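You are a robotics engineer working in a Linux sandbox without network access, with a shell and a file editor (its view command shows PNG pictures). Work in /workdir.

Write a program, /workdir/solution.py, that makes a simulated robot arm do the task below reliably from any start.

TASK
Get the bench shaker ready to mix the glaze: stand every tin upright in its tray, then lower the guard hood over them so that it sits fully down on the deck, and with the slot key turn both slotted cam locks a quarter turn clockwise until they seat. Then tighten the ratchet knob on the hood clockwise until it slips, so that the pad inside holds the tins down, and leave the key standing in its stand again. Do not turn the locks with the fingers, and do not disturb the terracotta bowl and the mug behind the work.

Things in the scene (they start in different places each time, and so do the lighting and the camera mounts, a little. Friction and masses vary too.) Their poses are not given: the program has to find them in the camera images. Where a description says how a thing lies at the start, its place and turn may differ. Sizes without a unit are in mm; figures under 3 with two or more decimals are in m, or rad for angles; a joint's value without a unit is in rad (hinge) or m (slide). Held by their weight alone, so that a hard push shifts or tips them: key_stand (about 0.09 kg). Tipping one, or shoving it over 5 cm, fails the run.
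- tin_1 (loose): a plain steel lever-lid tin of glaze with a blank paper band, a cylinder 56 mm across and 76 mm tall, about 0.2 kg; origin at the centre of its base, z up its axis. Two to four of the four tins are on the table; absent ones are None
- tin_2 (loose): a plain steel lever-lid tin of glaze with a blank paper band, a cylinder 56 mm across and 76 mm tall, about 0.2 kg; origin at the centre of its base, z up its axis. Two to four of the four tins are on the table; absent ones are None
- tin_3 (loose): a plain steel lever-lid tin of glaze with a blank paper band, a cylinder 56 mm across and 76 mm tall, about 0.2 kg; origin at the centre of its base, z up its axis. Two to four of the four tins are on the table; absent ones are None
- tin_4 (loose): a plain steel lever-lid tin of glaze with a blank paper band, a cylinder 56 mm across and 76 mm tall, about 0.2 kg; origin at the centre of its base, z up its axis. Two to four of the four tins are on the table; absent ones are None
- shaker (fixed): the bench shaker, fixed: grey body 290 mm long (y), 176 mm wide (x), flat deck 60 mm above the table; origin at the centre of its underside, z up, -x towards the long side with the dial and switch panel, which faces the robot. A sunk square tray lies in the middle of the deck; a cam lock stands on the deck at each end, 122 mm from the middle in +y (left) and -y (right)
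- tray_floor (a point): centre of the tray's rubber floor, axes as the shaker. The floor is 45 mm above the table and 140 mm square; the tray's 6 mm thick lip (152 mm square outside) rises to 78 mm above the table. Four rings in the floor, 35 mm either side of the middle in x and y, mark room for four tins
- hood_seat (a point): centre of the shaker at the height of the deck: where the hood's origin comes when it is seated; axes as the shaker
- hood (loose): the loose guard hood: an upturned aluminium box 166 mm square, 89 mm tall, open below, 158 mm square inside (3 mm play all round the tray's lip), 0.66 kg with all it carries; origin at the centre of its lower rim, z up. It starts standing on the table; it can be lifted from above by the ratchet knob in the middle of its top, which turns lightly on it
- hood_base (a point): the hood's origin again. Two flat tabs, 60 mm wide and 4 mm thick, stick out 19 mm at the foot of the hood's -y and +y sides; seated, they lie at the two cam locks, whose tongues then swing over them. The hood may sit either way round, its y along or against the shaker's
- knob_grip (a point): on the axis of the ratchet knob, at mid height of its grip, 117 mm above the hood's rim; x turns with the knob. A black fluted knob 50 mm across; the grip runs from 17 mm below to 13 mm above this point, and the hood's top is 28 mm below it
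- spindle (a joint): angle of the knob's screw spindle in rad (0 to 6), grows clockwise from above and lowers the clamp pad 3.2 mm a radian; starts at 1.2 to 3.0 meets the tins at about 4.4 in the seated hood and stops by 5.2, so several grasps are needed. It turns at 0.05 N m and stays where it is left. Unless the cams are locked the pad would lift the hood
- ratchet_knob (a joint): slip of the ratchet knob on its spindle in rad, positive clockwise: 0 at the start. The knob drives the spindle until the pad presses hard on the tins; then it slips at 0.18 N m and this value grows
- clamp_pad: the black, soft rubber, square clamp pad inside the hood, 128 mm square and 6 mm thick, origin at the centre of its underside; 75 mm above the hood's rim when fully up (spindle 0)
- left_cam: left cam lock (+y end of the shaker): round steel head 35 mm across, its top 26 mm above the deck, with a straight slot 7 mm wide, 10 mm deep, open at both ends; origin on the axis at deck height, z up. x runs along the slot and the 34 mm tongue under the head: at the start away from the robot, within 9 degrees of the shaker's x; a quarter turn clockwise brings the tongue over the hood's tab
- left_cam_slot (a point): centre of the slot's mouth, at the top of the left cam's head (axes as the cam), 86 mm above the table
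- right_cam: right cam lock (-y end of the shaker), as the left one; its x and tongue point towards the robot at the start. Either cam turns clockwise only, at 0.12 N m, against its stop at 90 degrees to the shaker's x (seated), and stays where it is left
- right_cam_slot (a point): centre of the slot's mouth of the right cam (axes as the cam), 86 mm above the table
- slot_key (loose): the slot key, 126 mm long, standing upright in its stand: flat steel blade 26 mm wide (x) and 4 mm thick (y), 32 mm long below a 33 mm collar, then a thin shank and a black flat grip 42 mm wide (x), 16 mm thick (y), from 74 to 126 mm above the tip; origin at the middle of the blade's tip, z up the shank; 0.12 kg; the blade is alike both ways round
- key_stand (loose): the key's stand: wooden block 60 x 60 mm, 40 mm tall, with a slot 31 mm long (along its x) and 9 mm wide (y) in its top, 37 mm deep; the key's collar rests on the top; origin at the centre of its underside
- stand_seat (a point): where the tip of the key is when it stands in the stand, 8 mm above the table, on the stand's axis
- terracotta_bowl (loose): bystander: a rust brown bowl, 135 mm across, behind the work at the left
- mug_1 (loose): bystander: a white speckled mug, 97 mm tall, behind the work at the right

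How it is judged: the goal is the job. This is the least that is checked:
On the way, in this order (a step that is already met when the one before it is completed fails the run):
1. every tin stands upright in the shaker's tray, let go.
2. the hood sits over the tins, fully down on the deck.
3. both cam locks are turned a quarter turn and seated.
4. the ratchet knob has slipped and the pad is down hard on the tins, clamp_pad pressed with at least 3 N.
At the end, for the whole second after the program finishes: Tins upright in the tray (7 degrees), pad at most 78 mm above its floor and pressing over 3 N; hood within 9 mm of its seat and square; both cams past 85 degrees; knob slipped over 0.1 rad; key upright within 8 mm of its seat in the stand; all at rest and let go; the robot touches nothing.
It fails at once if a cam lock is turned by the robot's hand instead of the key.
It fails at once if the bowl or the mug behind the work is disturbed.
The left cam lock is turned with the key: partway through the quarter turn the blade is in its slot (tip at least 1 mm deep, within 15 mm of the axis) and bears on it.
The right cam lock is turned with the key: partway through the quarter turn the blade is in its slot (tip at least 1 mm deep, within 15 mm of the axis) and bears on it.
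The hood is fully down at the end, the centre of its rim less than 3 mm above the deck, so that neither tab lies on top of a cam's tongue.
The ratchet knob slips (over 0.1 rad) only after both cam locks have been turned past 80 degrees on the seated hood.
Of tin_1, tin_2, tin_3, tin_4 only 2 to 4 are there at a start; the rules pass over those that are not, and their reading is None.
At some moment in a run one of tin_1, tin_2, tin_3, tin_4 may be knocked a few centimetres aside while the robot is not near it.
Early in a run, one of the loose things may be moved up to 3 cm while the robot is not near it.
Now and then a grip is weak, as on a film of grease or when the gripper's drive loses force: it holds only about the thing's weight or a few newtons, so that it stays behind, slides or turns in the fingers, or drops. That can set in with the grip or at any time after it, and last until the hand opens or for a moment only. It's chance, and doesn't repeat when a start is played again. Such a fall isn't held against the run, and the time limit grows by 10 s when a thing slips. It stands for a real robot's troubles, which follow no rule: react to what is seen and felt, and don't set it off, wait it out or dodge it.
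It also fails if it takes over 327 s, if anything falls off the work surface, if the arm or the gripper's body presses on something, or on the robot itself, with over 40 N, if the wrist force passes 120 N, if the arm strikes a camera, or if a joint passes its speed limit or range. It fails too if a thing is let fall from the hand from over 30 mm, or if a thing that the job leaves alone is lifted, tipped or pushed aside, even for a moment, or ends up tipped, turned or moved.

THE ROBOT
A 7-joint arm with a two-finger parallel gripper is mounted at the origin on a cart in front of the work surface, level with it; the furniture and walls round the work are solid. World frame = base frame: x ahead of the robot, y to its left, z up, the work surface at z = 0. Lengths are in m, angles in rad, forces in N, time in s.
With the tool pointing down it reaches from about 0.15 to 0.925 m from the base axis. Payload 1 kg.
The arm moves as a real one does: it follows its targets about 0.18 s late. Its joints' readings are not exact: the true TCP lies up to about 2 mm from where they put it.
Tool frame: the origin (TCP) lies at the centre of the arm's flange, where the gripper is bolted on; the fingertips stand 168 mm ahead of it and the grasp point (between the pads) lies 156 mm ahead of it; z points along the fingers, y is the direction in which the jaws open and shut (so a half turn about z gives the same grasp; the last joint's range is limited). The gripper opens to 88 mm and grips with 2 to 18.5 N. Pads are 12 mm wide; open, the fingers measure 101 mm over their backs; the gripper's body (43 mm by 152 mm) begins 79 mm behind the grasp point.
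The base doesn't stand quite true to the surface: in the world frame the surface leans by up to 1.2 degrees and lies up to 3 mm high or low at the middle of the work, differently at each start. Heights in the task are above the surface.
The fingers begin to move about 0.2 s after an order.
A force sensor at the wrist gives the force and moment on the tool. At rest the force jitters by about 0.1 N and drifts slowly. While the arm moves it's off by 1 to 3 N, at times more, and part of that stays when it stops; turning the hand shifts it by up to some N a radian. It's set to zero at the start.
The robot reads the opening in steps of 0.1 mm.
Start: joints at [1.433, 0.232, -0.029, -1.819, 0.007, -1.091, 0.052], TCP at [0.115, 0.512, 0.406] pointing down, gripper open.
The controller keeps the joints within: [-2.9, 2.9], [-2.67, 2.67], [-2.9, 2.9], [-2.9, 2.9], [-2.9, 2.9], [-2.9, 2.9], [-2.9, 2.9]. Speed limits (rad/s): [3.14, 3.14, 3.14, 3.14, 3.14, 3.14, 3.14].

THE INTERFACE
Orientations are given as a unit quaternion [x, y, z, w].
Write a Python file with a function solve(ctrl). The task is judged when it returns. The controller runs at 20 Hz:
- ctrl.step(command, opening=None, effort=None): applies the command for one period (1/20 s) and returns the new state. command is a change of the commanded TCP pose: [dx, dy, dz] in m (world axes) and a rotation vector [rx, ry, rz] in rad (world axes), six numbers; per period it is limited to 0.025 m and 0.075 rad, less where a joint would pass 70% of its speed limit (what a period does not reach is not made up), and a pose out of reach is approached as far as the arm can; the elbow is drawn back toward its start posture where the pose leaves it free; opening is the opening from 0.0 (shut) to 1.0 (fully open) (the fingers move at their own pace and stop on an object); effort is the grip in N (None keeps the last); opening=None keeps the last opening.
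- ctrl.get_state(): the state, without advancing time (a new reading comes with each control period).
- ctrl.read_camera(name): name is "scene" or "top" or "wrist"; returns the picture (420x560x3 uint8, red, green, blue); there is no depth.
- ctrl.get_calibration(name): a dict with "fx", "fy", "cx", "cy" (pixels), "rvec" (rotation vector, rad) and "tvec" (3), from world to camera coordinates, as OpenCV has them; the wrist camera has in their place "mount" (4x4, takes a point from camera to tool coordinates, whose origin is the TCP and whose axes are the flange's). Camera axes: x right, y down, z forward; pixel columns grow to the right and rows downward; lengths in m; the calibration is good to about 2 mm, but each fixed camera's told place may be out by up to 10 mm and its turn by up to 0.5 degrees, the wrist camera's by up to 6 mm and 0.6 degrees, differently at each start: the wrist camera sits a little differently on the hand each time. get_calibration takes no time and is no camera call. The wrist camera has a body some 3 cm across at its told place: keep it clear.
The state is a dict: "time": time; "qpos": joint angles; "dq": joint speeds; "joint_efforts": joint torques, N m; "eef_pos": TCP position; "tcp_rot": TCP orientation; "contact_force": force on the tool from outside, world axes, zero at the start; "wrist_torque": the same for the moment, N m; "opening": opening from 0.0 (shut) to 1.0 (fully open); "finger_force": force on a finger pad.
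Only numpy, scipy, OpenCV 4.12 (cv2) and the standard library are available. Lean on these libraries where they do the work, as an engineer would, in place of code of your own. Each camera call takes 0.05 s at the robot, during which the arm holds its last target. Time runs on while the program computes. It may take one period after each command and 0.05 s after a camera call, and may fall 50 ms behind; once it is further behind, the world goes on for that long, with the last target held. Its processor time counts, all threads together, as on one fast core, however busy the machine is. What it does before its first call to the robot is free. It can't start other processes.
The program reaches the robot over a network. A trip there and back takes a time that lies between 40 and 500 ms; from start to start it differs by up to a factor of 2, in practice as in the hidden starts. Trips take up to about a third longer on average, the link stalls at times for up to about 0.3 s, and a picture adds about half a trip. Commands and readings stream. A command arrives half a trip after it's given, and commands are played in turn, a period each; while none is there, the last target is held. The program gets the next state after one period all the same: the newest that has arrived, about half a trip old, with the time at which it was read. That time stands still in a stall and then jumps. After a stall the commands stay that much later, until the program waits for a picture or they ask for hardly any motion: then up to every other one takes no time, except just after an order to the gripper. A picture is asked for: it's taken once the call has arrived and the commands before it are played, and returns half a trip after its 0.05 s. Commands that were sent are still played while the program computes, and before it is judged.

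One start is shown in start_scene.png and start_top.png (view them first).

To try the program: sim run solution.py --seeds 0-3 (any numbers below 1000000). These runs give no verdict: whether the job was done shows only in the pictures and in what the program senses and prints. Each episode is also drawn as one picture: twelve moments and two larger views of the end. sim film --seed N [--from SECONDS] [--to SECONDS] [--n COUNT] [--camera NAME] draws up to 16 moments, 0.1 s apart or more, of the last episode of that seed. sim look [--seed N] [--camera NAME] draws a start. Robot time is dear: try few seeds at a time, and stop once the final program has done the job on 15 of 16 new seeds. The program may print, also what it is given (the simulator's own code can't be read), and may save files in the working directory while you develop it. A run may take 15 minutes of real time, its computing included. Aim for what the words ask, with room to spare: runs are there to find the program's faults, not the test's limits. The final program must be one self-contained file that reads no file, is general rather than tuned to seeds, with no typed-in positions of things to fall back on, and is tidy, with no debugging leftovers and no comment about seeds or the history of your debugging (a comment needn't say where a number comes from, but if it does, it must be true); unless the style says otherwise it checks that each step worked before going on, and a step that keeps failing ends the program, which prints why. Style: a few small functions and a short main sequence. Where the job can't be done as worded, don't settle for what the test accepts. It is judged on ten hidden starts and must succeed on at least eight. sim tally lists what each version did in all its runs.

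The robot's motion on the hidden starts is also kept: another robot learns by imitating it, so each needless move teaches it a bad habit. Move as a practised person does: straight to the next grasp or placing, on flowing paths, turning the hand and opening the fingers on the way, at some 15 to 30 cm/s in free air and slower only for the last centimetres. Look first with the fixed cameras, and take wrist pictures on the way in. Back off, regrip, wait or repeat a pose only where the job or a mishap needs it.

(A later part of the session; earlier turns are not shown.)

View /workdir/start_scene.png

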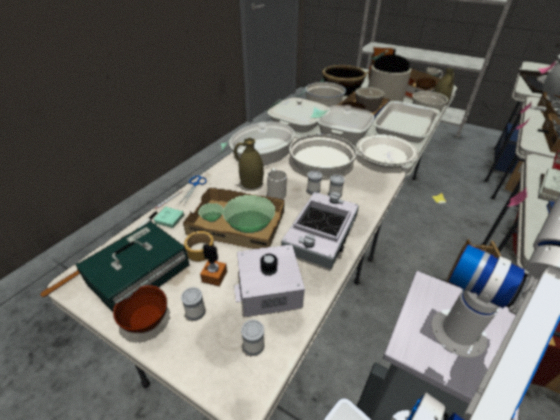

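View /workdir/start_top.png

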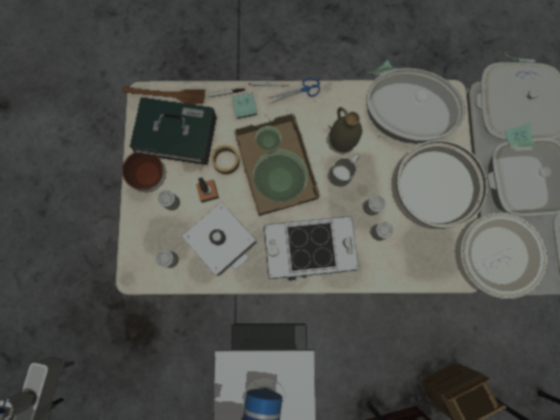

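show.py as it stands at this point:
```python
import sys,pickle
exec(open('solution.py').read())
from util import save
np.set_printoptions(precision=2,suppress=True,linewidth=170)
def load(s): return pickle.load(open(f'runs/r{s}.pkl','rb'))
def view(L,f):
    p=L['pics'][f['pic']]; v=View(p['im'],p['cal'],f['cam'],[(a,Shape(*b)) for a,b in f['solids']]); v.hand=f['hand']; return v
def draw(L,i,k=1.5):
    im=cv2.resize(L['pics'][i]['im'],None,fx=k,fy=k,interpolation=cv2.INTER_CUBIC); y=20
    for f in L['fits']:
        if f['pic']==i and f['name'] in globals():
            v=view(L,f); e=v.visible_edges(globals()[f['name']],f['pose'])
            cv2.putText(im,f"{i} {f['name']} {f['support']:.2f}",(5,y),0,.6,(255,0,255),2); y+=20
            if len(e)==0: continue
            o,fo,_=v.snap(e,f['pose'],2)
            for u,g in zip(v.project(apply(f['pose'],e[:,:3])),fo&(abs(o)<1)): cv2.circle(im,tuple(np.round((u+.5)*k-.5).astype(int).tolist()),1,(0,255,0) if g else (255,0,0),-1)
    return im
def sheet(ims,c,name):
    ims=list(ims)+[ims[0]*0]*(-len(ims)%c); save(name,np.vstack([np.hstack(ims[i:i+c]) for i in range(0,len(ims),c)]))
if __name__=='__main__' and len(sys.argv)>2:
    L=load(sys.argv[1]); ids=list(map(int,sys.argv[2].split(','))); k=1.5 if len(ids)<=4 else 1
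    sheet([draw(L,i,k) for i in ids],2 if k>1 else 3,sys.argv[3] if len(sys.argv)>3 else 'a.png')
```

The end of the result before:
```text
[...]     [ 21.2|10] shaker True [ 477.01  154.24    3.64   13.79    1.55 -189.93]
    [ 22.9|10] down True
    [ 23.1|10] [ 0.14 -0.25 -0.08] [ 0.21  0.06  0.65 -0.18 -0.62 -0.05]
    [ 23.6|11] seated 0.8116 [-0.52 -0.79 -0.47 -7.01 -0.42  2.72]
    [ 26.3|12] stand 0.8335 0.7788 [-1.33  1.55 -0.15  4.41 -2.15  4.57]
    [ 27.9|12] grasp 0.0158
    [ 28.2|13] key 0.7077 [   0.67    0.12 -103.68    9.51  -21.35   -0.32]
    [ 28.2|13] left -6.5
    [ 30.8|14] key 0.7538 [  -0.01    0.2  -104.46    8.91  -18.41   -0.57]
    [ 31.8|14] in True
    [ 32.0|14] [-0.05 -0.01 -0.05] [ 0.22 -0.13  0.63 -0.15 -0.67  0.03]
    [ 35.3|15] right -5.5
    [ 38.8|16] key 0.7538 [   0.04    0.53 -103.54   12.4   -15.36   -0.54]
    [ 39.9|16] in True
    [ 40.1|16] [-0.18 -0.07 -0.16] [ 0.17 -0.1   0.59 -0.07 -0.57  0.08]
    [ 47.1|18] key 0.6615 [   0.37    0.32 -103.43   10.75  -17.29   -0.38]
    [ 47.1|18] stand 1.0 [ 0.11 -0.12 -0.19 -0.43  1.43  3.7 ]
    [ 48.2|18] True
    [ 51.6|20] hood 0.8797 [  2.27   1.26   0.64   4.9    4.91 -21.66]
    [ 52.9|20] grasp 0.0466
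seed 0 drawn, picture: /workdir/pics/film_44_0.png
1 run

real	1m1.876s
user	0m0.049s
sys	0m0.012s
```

View /workdir/pics/film_44_0.png

```bash
cd /workdir; python3 show.py 0 3,4,5,7,8,9,10,11,12 a.png;  python3 show.py 0 13,14,15,16,17,18,19,20,21,22 b.png
python3 - <<'E'
exec(open('show.py').read())
L=load(0)
for c,o,s in L['steps']:
    if 32<s['time']<35.6 or 40<s['time']<43.5 or 52<s['time']<58.5: print(round(s['time'],2),round(s['qpos'][6],3),s['contact_force'],round(s['wrist_torque'][2],3),round(s['opening']*88,1),round(s['finger_force'],1))
E
```

View /workdir/a.png

View /workdir/b.png

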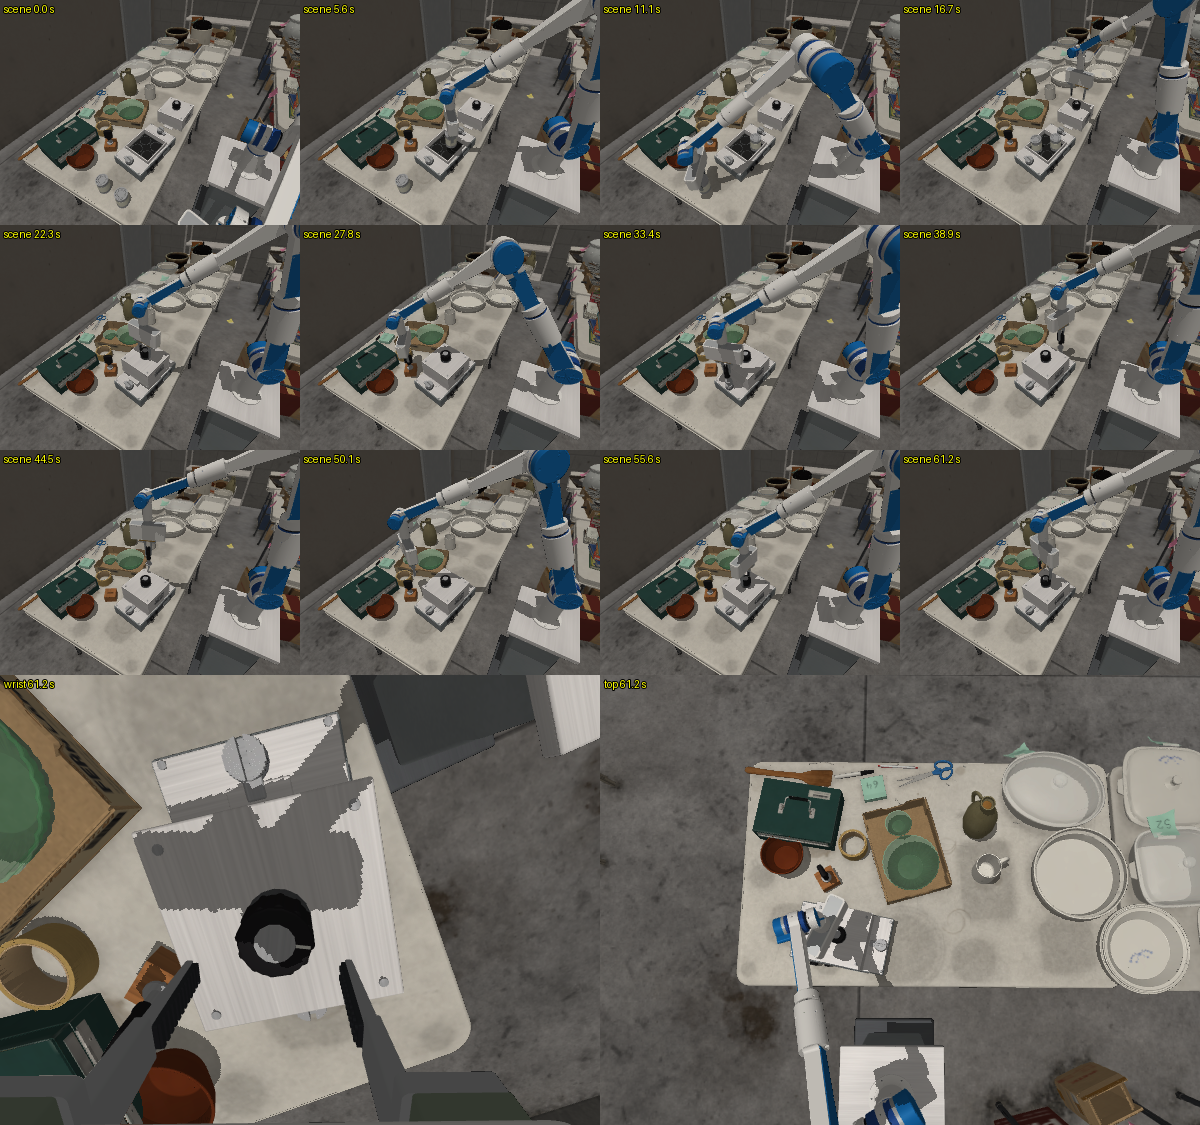

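```text
32.03 0.836 [ 2.82 -4.15 -1.05] -0.043 15.8 18.5
32.08 0.836 [ 2.82 -4.16 -1.14] -0.04 15.8 18.5
32.13 0.836 [ 2.76 -4.18 -1.07] -0.055 15.8 18.5
32.18 0.837 [ 2.84 -4.25 -1.02] -0.049 15.8 18.5
32.23 0.839 [ 2.7  -4.17 -1.21] -0.049 15.8 18.5
32.28 0.846 [ 2.91 -4.25 -1.19] -0.048 15.8 18.5
32.33 0.858 [ 2.54 -4.39 -1.51] -0.05 15.8 18.5
32.38 0.878 [ 2.89 -4.44 -0.99] -0.058 15.8 18.5
32.43 0.906 [ 2.25 -5.08 -0.97] -0.039 15.8 18.5
32.48 0.94 [ 3.13 -3.14 -0.43] -0.03 15.8 18.5
32.53 0.978 [ 3.16 -3.24 -1.42] -0.023 15.8 18.5
32.58 1.019 [ 2.86 -3.9  -1.06] 0.082 15.8 18.5
32.63 1.063 [ 3.18 -4.52 -0.94] 0.094 15.8 18.5
32.68 1.107 [ 2.66 -3.92 -0.88] 0.098 15.8 18.5
32.73 1.153 [ 2.93 -4.14 -1.08] 0.087 15.8 18.5
32.78 1.199 [ 2.62 -4.54 -0.69] 0.085 15.8 18.5
32.83 1.245 [ 2.57 -4.74 -1.29] 0.091 15.8 18.5
32.88 1.292 [ 2.98 -5.11 -1.73] 0.079 15.8 18.6
32.93 1.338 [ 2.5  -5.25 -1.83] 0.068 15.8 18.6
32.98 1.385 [ 2.56 -4.75 -1.65] 0.087 15.8 18.6
33.03 1.432 [ 2.3  -4.82 -1.89] 0.079 15.8 18.6
33.08 1.478 [ 2.48 -4.48 -1.54] 0.081 15.8 18.6
33.13 1.525 [ 2.92 -4.74 -2.49] 0.087 15.8 18.6
33.18 1.572 [ 3.19 -4.79 -1.34] 0.067 15.8 18.6
33.23 1.619 [ 2.78 -5.01 -2.11] 0.076 15.8 18.6
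33.28 1.666 [ 2.87 -4.09 -2.18] 0.077 15.8 18.6
33.33 1.713 [ 2.42 -5.3  -2.02] 0.076 15.8 18.6
33.38 1.76 [ 1.54 -5.33 -2.1 ] 0.066 15.8 18.6
33.43 1.807 [ 1.79 -5.42 -1.7 ] 0.066 15.8 18.6
33.48 1.854 [ 2.06 -4.64 -2.28] 0.079 15.8 18.6
33.53 1.902 [ 1.51 -5.7  -2.01] 0.082 15.8 18.6
33.58 1.949 [ 1.81 -5.67 -2.55] 0.072 15.8 18.6
33.63 1.996 [ 2.21 -5.37 -2.58] 0.059 15.8 18.6
33.68 2.042 [ 1.93 -5.54 -2.01] 0.058 15.8 18.6
33.73 2.085 [ 1.2  -5.39 -2.69] 0.077 15.8 18.6
33.78 2.125 [ 1.64 -6.02 -2.26] 0.06 15.8 18.6
33.83 2.16 [ 1.81 -5.69 -2.48] 0.06 15.8 18.6
33.88 2.19 [ 1.37 -6.04 -2.28] 0.056 15.8 18.6
33.93 2.216 [ 1.26 -5.87 -2.41] 0.065 15.8 18.6
33.98 2.237 [ 1.   -5.73 -2.35] 0.055 15.8 18.6
34.03 2.257 [ 0.93 -5.81 -2.1 ] 0.056 15.8 18.6
34.08 2.275 [ 1.03 -5.67 -2.18] 0.058 15.8 18.6
34.13 2.292 [ 0.53 -5.92 -2.25] 0.063 15.8 18.6
34.18 2.307 [ 0.26 -5.47 -2.24] 0.06 15.8 18.6
34.23 2.322 [ 0.47 -5.43 -1.56] 0.057 15.8 18.6
34.28 2.335 [ 0.34 -5.34 -0.12] 0.056 15.8 18.6
34.33 2.346 [ 0.59 -5.38 -1.4 ] 0.057 15.8 18.6
34.38 2.354 [ 0.29 -5.76 -2.35] 0.051 15.8 18.6
34.43 2.36 [ 0.29 -5.82 -2.66] 0.08 15.8 18.6
34.48 2.364 [ 0.63 -5.68 -2.88] 0.105 15.8 18.6
34.53 2.367 [ 0.75 -5.49 -3.1 ] 0.102 15.8 18.6
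34.58 2.37 [ 0.94 -5.7  -3.53] 0.128 15.8 18.6
34.63 2.372 [ 0.98 -5.49 -3.48] 0.128 15.8 18.6
34.68 2.374 [ 1.11 -5.54 -3.18] 0.105 15.8 18.6
34.73 2.376 [ 1.12 -5.59 -3.24] 0.111 15.8 18.6
34.78 2.378 [ 1.21 -5.61 -3.34] 0.118 15.8 18.6
34.83 2.38 [ 1.21 -5.64 -3.23] 0.109 15.8 18.6
34.88 2.38 [ 1.13 -5.57 -3.17] 0.105 15.8 18.6
34.93 2.38 [ 1.23 -5.71 -3.17] 0.075 15.8 18.6
34.98 2.374 [ 0.87 -6.3  -2.33] 0.026 15.8 18.6
35.03 2.362 [ 0.72 -6.69 -1.69] -0.048 15.8 18.5
35.08 2.345 [ 0.7  -7.3  -1.33] -0.051 15.8 18.5
35.13 2.326 [ 0.47 -7.46 -1.03] -0.041 15.8 18.5
35.18 2.308 [-0.15 -6.89 -0.82] -0.036 15.8 18.5
35.35 2.275 [-0.31 -7.1  -0.71] -0.058 15.8 18.5
35.4 2.271 [-0.47 -7.13 -1.27] -0.061 15.8 18.5
35.45 2.269 [-0.7  -7.24 -1.37] -0.05 15.8 18.5
35.5 2.269 [-0.63 -7.09 -1.31] -0.062 15.8 18.5
35.55 2.269 [ 0.33 -7.25 -1.69] -0.05 15.8 18.5
40.02 0.383 [ 2.75 -4.1  -1.29] -0.044 15.8 18.5
40.07 0.383 [ 2.63 -4.09 -1.41] -0.042 15.8 18.5
40.12 0.383 [ 2.62 -4.16 -1.32] -0.051 15.8 18.5
40.17 0.383 [ 2.76 -4.01 -1.25] -0.042 15.8 18.5
40.22 0.384 [ 2.63 -4.08 -1.23] -0.047 15.8 18.5
40.27 0.386 [ 2.49 -4.03 -1.18] -0.036 15.8 18.5
40.32 0.393 [ 2.62 -4.02 -1.32] -0.046 15.8 18.5
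40.37 0.407 [ 2.55 -4.35 -1.1 ] -0.036 15.8 18.5
40.42 0.428 [ 2.65 -4.3  -1.02] -0.042 15.8 18.5
40.47 0.457 [ 3.08 -4.12 -1.27] -0.037 15.8 18.5
40.52 0.492 [ 2.98 -4.77 -0.74] -0.043 15.8 18.5
40.57 0.532 [ 2.48 -4.63 -1.22] -0.029 15.8 18.5
40.62 0.575 [ 2.81 -4.1  -1.31] 0.107 15.8 18.6
40.67 0.62 [ 2.78 -5.16 -1.16] 0.073 15.8 18.5
40.72 0.667 [ 2.58 -5.55 -0.75] 0.079 15.8 18.5
40.77 0.714 [ 2.36 -4.81 -1.17] 0.086 15.8 18.5
40.82 0.762 [ 2.06 -4.97 -0.78] 0.073 15.8 18.5
40.87 0.81 [ 1.84 -5.02 -0.86] 0.083 15.8 18.5
40.92 0.859 [ 2.22 -5.2  -1.07] 0.081 15.8 18.5
40.97 0.907 [ 2.04 -5.78 -1.1 ] 0.078 15.8 18.5
41.02 0.956 [ 1.75 -5.63 -1.12] 0.094 15.8 18.5
41.07 1.004 [ 1.34 -5.75 -0.73] 0.073 15.8 18.5
41.12 1.053 [ 1.03 -5.38 -0.89] 0.079 15.8 18.5
41.17 1.102 [ 1.4  -5.78 -1.15] 0.094 15.8 18.5
41.22 1.15 [ 1.04 -5.97 -0.7 ] 0.077 15.8 18.5
41.27 1.199 [ 1.4  -6.25 -1.05] 0.08 15.8 18.5
41.32 1.248 [ 1.53 -5.69 -1.3 ] 0.077 15.8 18.5
41.37 1.296 [ 0.8  -6.   -1.39] 0.066 15.8 18.5
41.42 1.345 [ 1.33 -6.2  -1.79] 0.077 15.8 18.5
41.47 1.394 [ 0.79 -6.4  -1.78] 0.066 15.8 18.5
41.52 1.442 [ 0.32 -6.3  -1.46] 0.063 15.8 18.5
41.57 1.491 [ 0.48 -6.83 -0.94] 0.094 15.8 18.5
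41.62 1.54 [ 0.3  -6.66 -1.59] 0.068 15.8 18.5
41.67 1.588 [ 0.06 -6.56 -1.32] 0.07 15.8 18.5
41.72 1.636 [-0.03 -6.57 -1.5 ] 0.07 15.8 18.5
41.77 1.682 [-0.53 -5.98 -1.26] 0.081 15.8 18.5
41.82 1.725 [-0.73 -6.48 -1.7 ] 0.061 15.8 18.5
41.87 1.763 [-0.74 -6.34 -0.84] 0.066 15.8 18.5
41.92 1.795 [-0.63 -7.05 -1.22] 0.056 15.8 18.5
41.97 1.822 [-0.71 -6.68 -1.61] 0.059 15.8 18.5
42.02 1.845 [-0.56 -6.19 -1.89] 0.065 15.8 18.5
42.07 1.865 [-0.34 -6.03 -1.43] 0.065 15.8 18.5
42.12 1.884 [-0.71 -6.38 -1.52] 0.064 15.8 18.5
42.17 1.901 [-0.7  -6.55 -1.52] 0.06 15.8 18.5
42.22 1.917 [-0.3  -5.91 -1.23] 0.057 15.8 18.5
42.27 1.932 [-0.84 -6.11 -1.01] 0.055 15.8 18.5
42.32 1.945 [-0.84 -6.16 -0.93] 0.055 15.8 18.5
42.37 1.956 [-0.98 -5.81 -0.95] 0.056 15.8 18.5
42.42 1.965 [-1.23 -5.69 -0.62] 0.063 15.8 18.5
42.47 1.971 [-1.4  -5.81 -0.55] 0.062 15.8 18.5
42.52 1.975 [-1.53 -5.72 -1.94] 0.082 15.8 18.5
42.57 1.978 [-1.96 -5.85 -3.28] 0.1 15.8 18.6
42.62 1.98 [-1.67 -5.69 -3.43] 0.115 15.8 18.6
42.67 1.981 [-1.51 -5.74 -3.61] 0.118 15.8 18.6
42.72 1.983 [-1.5  -5.62 -3.69] 0.124 15.8 18.6
42.77 1.984 [-1.46 -5.59 -3.76] 0.129 15.8 18.6
42.82 1.985 [-1.46 -5.42 -3.95] 0.126 15.8 18.6
42.87 1.986 [-1.54 -5.47 -3.83] 0.123 15.8 18.6
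42.92 1.986 [-1.87 -5.6  -3.59] 0.124 15.8 18.6
42.97 1.984 [-1.82 -5.33 -3.3 ] 0.096 15.8 18.6
43.02 1.977 [-2.2  -5.64 -2.09] 0.022 15.8 18.5
43.07 1.964 [-2.6  -6.01 -0.89] -0.032 15.8 18.5
43.12 1.946 [-2.39 -6.33 -1.23] -0.063 15.8 18.5
43.17 1.925 [-1.65 -6.11 -1.4 ] -0.074 15.8 18.5
43.22 1.905 [-1.71 -6.54 -0.96] -0.064 15.8 18.5
43.38 1.87 [-1.35 -6.51 -1.45] -0.068 15.8 18.5
43.42 1.866 [-1.4  -6.7  -1.32] -0.063 15.8 18.5
43.48 1.863 [-1.38 -6.7  -1.25] -0.054 15.8 18.5
52.02 -2.19 [-3.85 -1.59 -0.  ] -0.007 72.0 0.0
52.08 -2.189 [-3.85 -1.39 -0.37] -0.009 72.0 0.0
52.12 -2.188 [-4.05 -1.32  0.03] -0.024 72.0 0.0
52.17 -2.187 [-3.4  -1.41 -0.45] -0.03 72.0 0.0
52.23 -2.187 [-3.87 -1.   -0.28] -0.008 72.0 0.0
52.27 -2.187 [-4.03 -1.59 -0.21] -0.026 72.0 0.0
52.33 -2.187 [-4.11 -1.86 -0.1 ] -0.022 72.0 0.0
52.38 -2.187 [-3.86 -2.04 -0.26] -0.023 72.0 0.0
52.42 -2.188 [-3.99 -1.99  0.22] -0.012 72.0 0.0
52.48 -2.189 [-3.74 -1.96  0.2 ] -0.006 72.0 0.0
52.52 -2.19 [-3.78 -1.94  0.11] -0.028 72.0 0.0
52.58 -2.192 [-3.74 -1.86  0.12] -0.021 71.7 0.0
52.62 -2.193 [-3.63 -1.76  0.07] -0.022 66.8 0.0
52.67 -2.194 [-3.4  -1.78 -0.26] -0.006 59.1 0.0
52.73 -2.195 [-3.77 -1.58 -0.27] -0.008 50.2 0.0
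52.77 -2.196 [-3.62 -1.46 -1.03] -0.029 46.6 18.5
52.83 -2.197 [-4.07 -1.56  0.25] -0.03 46.6 18.5
52.88 -2.199 [-4.18 -1.42 -0.04] -0.026 46.6 18.5
53.04 -2.202 [-4.58 -1.49 -0.41] -0.001 46.6 18.5
53.09 -2.202 [-4.68 -1.48 -0.52] -0.019 46.6 18.5
53.14 -2.202 [-4.52 -1.45 -0.51] 0.02 46.6 18.5
53.19 -2.201 [-4.2  -1.58 -0.94] 0.026 46.6 18.5
53.24 -2.194 [-4.13 -1.65 -1.48] 0.044 46.6 18.5
53.29 -2.179 [-4.07 -1.66 -1.79] 0.047 46.6 18.5
53.34 -2.155 [-4.46 -0.8  -1.67] 0.044 46.6 18.5
53.39 -2.122 [-4.37 -0.72 -1.73] 0.034 46.6 18.5
53.44 -2.081 [-4.18 -0.87 -1.26] 0.048 46.6 18.5
53.49 -2.034 [-4.59 -0.95 -1.51] 0.06 46.6 18.5
53.54 -1.984 [-3.05 -1.06 -2.69] 0.058 46.6 18.5
53.59 -1.931 [-3.79 -0.33 -2.93] 0.044 46.6 18.5
53.64 -1.877 [-2.94  0.56 -1.93] 0.058 46.6 18.5
53.69 -1.822 [-2.54  0.56 -2.04] 0.062 46.6 18.5
53.74 -1.766 [-2.73  0.39 -1.59] 0.05 46.6 18.5
53.79 -1.71 [-2.19  0.22 -2.24] 0.062 46.6 18.5
53.84 -1.654 [-1.99  0.1  -2.42] 0.054 46.6 18.5
53.89 -1.597 [-1.76  0.24 -2.26] 0.053 46.6 18.5
53.94 -1.541 [-1.16  0.73 -2.92] 0.06 46.6 18.5
53.99 -1.484 [-1.41  0.97 -3.09] 0.051 46.6 18.5
54.04 -1.427 [-1.19  1.03 -1.97] 0.048 46.6 18.5
54.09 -1.371 [ 0.27  0.39 -2.49] 0.062 46.6 18.5
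54.14 -1.314 [-0.4   0.02 -2.64] 0.061 46.6 18.5
54.19 -1.257 [-0.46  0.76 -2.35] 0.054 46.6 18.5
54.24 -1.2 [ 0.11  1.   -2.14] 0.061 46.6 18.5
54.29 -1.143 [ 0.86  0.9  -2.69] 0.051 46.6 18.5
54.34 -1.087 [ 0.65  1.06 -2.94] 0.055 46.6 18.5
54.39 -1.03 [ 0.88  0.99 -2.5 ] 0.063 46.6 18.5
54.44 -0.973 [ 1.12  1.22 -3.06] 0.047 46.6 18.5
54.49 -0.916 [ 1.03  0.51 -3.07] 0.04 46.6 18.5
54.54 -0.859 [ 1.61  0.53 -2.6 ] 0.053 46.6 18.5
54.59 -0.802 [ 1.18 -0.18 -2.27] 0.051 46.6 18.5
54.64 -0.745 [ 1.38  0.07 -2.77] 0.044 46.6 18.5
54.69 -0.688 [ 1.51  0.49 -2.38] 0.049 46.6 18.5
54.74 -0.631 [ 1.68  0.45 -2.38] 0.045 46.6 18.5
54.79 -0.574 [ 2.18 -0.07 -2.5 ] 0.061 46.6 18.5
54.84 -0.517 [ 2.11 -0.53 -3.12] 0.044 46.6 18.5
54.89 -0.46 [ 2.68 -1.01 -2.57] 0.048 46.6 18.5
54.94 -0.402 [ 2.46 -0.87 -3.08] 0.044 46.6 18.5
54.99 -0.345 [ 1.83 -0.88 -2.37] 0.036 46.6 18.5
55.04 -0.288 [ 1.48 -0.86 -2.79] 0.042 46.6 18.5
55.09 -0.231 [ 2.26 -1.49 -2.48] 0.026 46.6 18.5
55.14 -0.174 [ 2.73 -2.04 -2.59] 0.036 46.6 18.5
55.19 -0.117 [ 2.86 -1.34 -2.32] 0.025 46.6 18.5
55.24 -0.06 [ 2.29 -2.22 -2.12] 0.03 46.6 18.5
55.29 -0.002 [ 2.78 -2.72 -2.13] 0.027 46.6 18.5
55.34 0.055 [ 2.76 -3.13 -0.62] 0.037 46.6 18.5
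55.39 0.112 [ 2.35 -2.72  0.26] 0.044 46.6 18.5
55.44 0.169 [ 2.19 -3.14  0.57] 0.057 46.6 18.5
55.49 0.226 [ 1.53 -3.74  1.52] 0.094 46.6 18.5
55.54 0.283 [ 0.94 -4.01  0.98] 0.151 46.6 18.5
55.59 0.34 [ 1.84 -4.56  0.73] 0.139 46.6 18.5
55.64 0.398 [ 1.21 -4.83  0.96] 0.149 46.6 18.5
55.69 0.455 [ 1.34 -4.93  1.22] 0.145 46.6 18.5
55.74 0.512 [ 1.65 -4.87  1.03] 0.148 46.6 18.5
55.79 0.569 [ 0.79 -5.06  0.7 ] 0.155 46.6 18.5
55.84 0.627 [ 0.87 -4.88  1.66] 0.135 46.6 18.5
55.89 0.684 [ 1.32 -4.88  0.98] 0.142 46.6 18.5
55.94 0.741 [ 0.85 -6.06  1.14] 0.138 46.6 18.5
55.99 0.799 [ 0.79 -6.32  1.96] 0.13 46.6 18.5
56.04 0.856 [ 0.87 -6.55  1.91] 0.129 46.6 18.5
56.09 0.914 [ 0.63 -7.28  1.66] 0.134 46.6 18.5
56.14 0.971 [-0.65 -7.26  1.42] 0.141 46.6 18.5
56.19 1.028 [-0.65 -7.36  1.14] 0.128 46.6 18.5
56.24 1.086 [-0.28 -7.65  1.57] 0.127 46.6 18.5
56.29 1.143 [-1.01 -7.55  1.04] 0.138 46.6 18.5
56.34 1.201 [-0.74 -7.24  1.57] 0.124 46.6 18.5
56.39 1.258 [-1.02 -7.88  2.55] 0.131 46.6 18.5
56.44 1.315 [-1.98 -8.46  2.2 ] 0.136 46.6 18.5
56.49 1.373 [-1.8  -8.8   2.91] 0.119 46.6 18.5
56.54 1.43 [-1.82 -8.26  2.33] 0.13 46.6 18.5
56.59 1.488 [-1.94 -8.27  2.31] 0.124 46.6 18.5
56.64 1.545 [-2.34 -7.53  2.82] 0.136 46.6 18.5
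56.69 1.603 [-2.68 -8.26  3.  ] 0.124 46.6 18.5
56.74 1.66 [-2.63 -8.97  3.47] 0.133 46.6 18.5
56.79 1.718 [-3.95 -9.06  3.13] 0.12 46.6 18.5
56.84 1.775 [-3.93 -9.22  3.32] 0.137 46.6 18.5
56.89 1.832 [-4.78 -8.33  3.72] 0.136 46.6 18.5
56.94 1.89 [-5.23 -8.14  4.11] 0.129 46.6 18.5
56.99 1.946 [-6.19 -8.17  4.61] 0.126 46.6 18.5
57.04 1.999 [-6.19 -7.43  4.01] 0.123 46.6 18.5
57.09 2.047 [-6.61 -8.05  3.94] 0.122 46.6 18.5
57.14 2.087 [-6.25 -7.92  4.4 ] 0.145 46.6 18.5
57.19 2.118 [-6.67 -7.88  4.32] 0.134 46.6 18.5
57.24 2.141 [-7.65 -7.24  6.57] 0.141 46.6 18.5
57.29 2.157 [-8.05 -8.08  7.57] 0.14 46.6 18.5
57.34 2.168 [-8.86 -8.59  6.31] 0.136 46.6 18.5
57.39 2.177 [-8.61 -8.3   6.17] 0.136 46.6 18.5
57.44 2.183 [-7.94 -8.23  5.84] 0.128 46.6 18.5
57.49 2.188 [-8.02 -8.25  5.95] 0.139 46.6 18.5
57.54 2.192 [-8.14 -8.35  6.1 ] 0.138 46.6 18.5
57.59 2.196 [-8.21 -8.29  5.93] 0.129 46.6 18.5
57.64 2.199 [-8.14 -8.24  6.05] 0.141 46.6 18.5
57.69 2.202 [-8.32 -8.34  6.08] 0.136 46.6 18.5
57.74 2.205 [-8.34 -8.32  6.08] 0.134 46.6 18.5
57.79 2.208 [-8.23 -8.37  6.14] 0.132 46.6 18.5
57.84 2.21 [-8.23 -8.32  6.06] 0.13 46.6 18.5
57.89 2.213 [-8.24 -8.24  6.17] 0.13 46.6 18.5
57.94 2.216 [-8.24 -8.29  6.07] 0.131 46.6 18.5
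57.99 2.218 [-8.21 -8.34  6.1 ] 0.135 46.6 18.5
58.04 2.221 [-8.23 -8.31  6.16] 0.128 46.6 18.5
58.09 2.223 [-8.2  -8.35  6.14] 0.127 46.6 18.5
58.14 2.225 [-8.21 -8.35  6.19] 0.129 46.6 18.5
58.3 2.232 [-8.26 -8.41  6.04] 0.129 46.6 18.5
58.35 2.233 [-8.18 -8.29  6.17] 0.136 46.6 18.5
58.4 2.234 [-8.35 -8.14  6.25] 0.136 46.6 18.5
58.45 2.236 [-8.4  -8.22  6.29] 0.133 46.6 18.5
```

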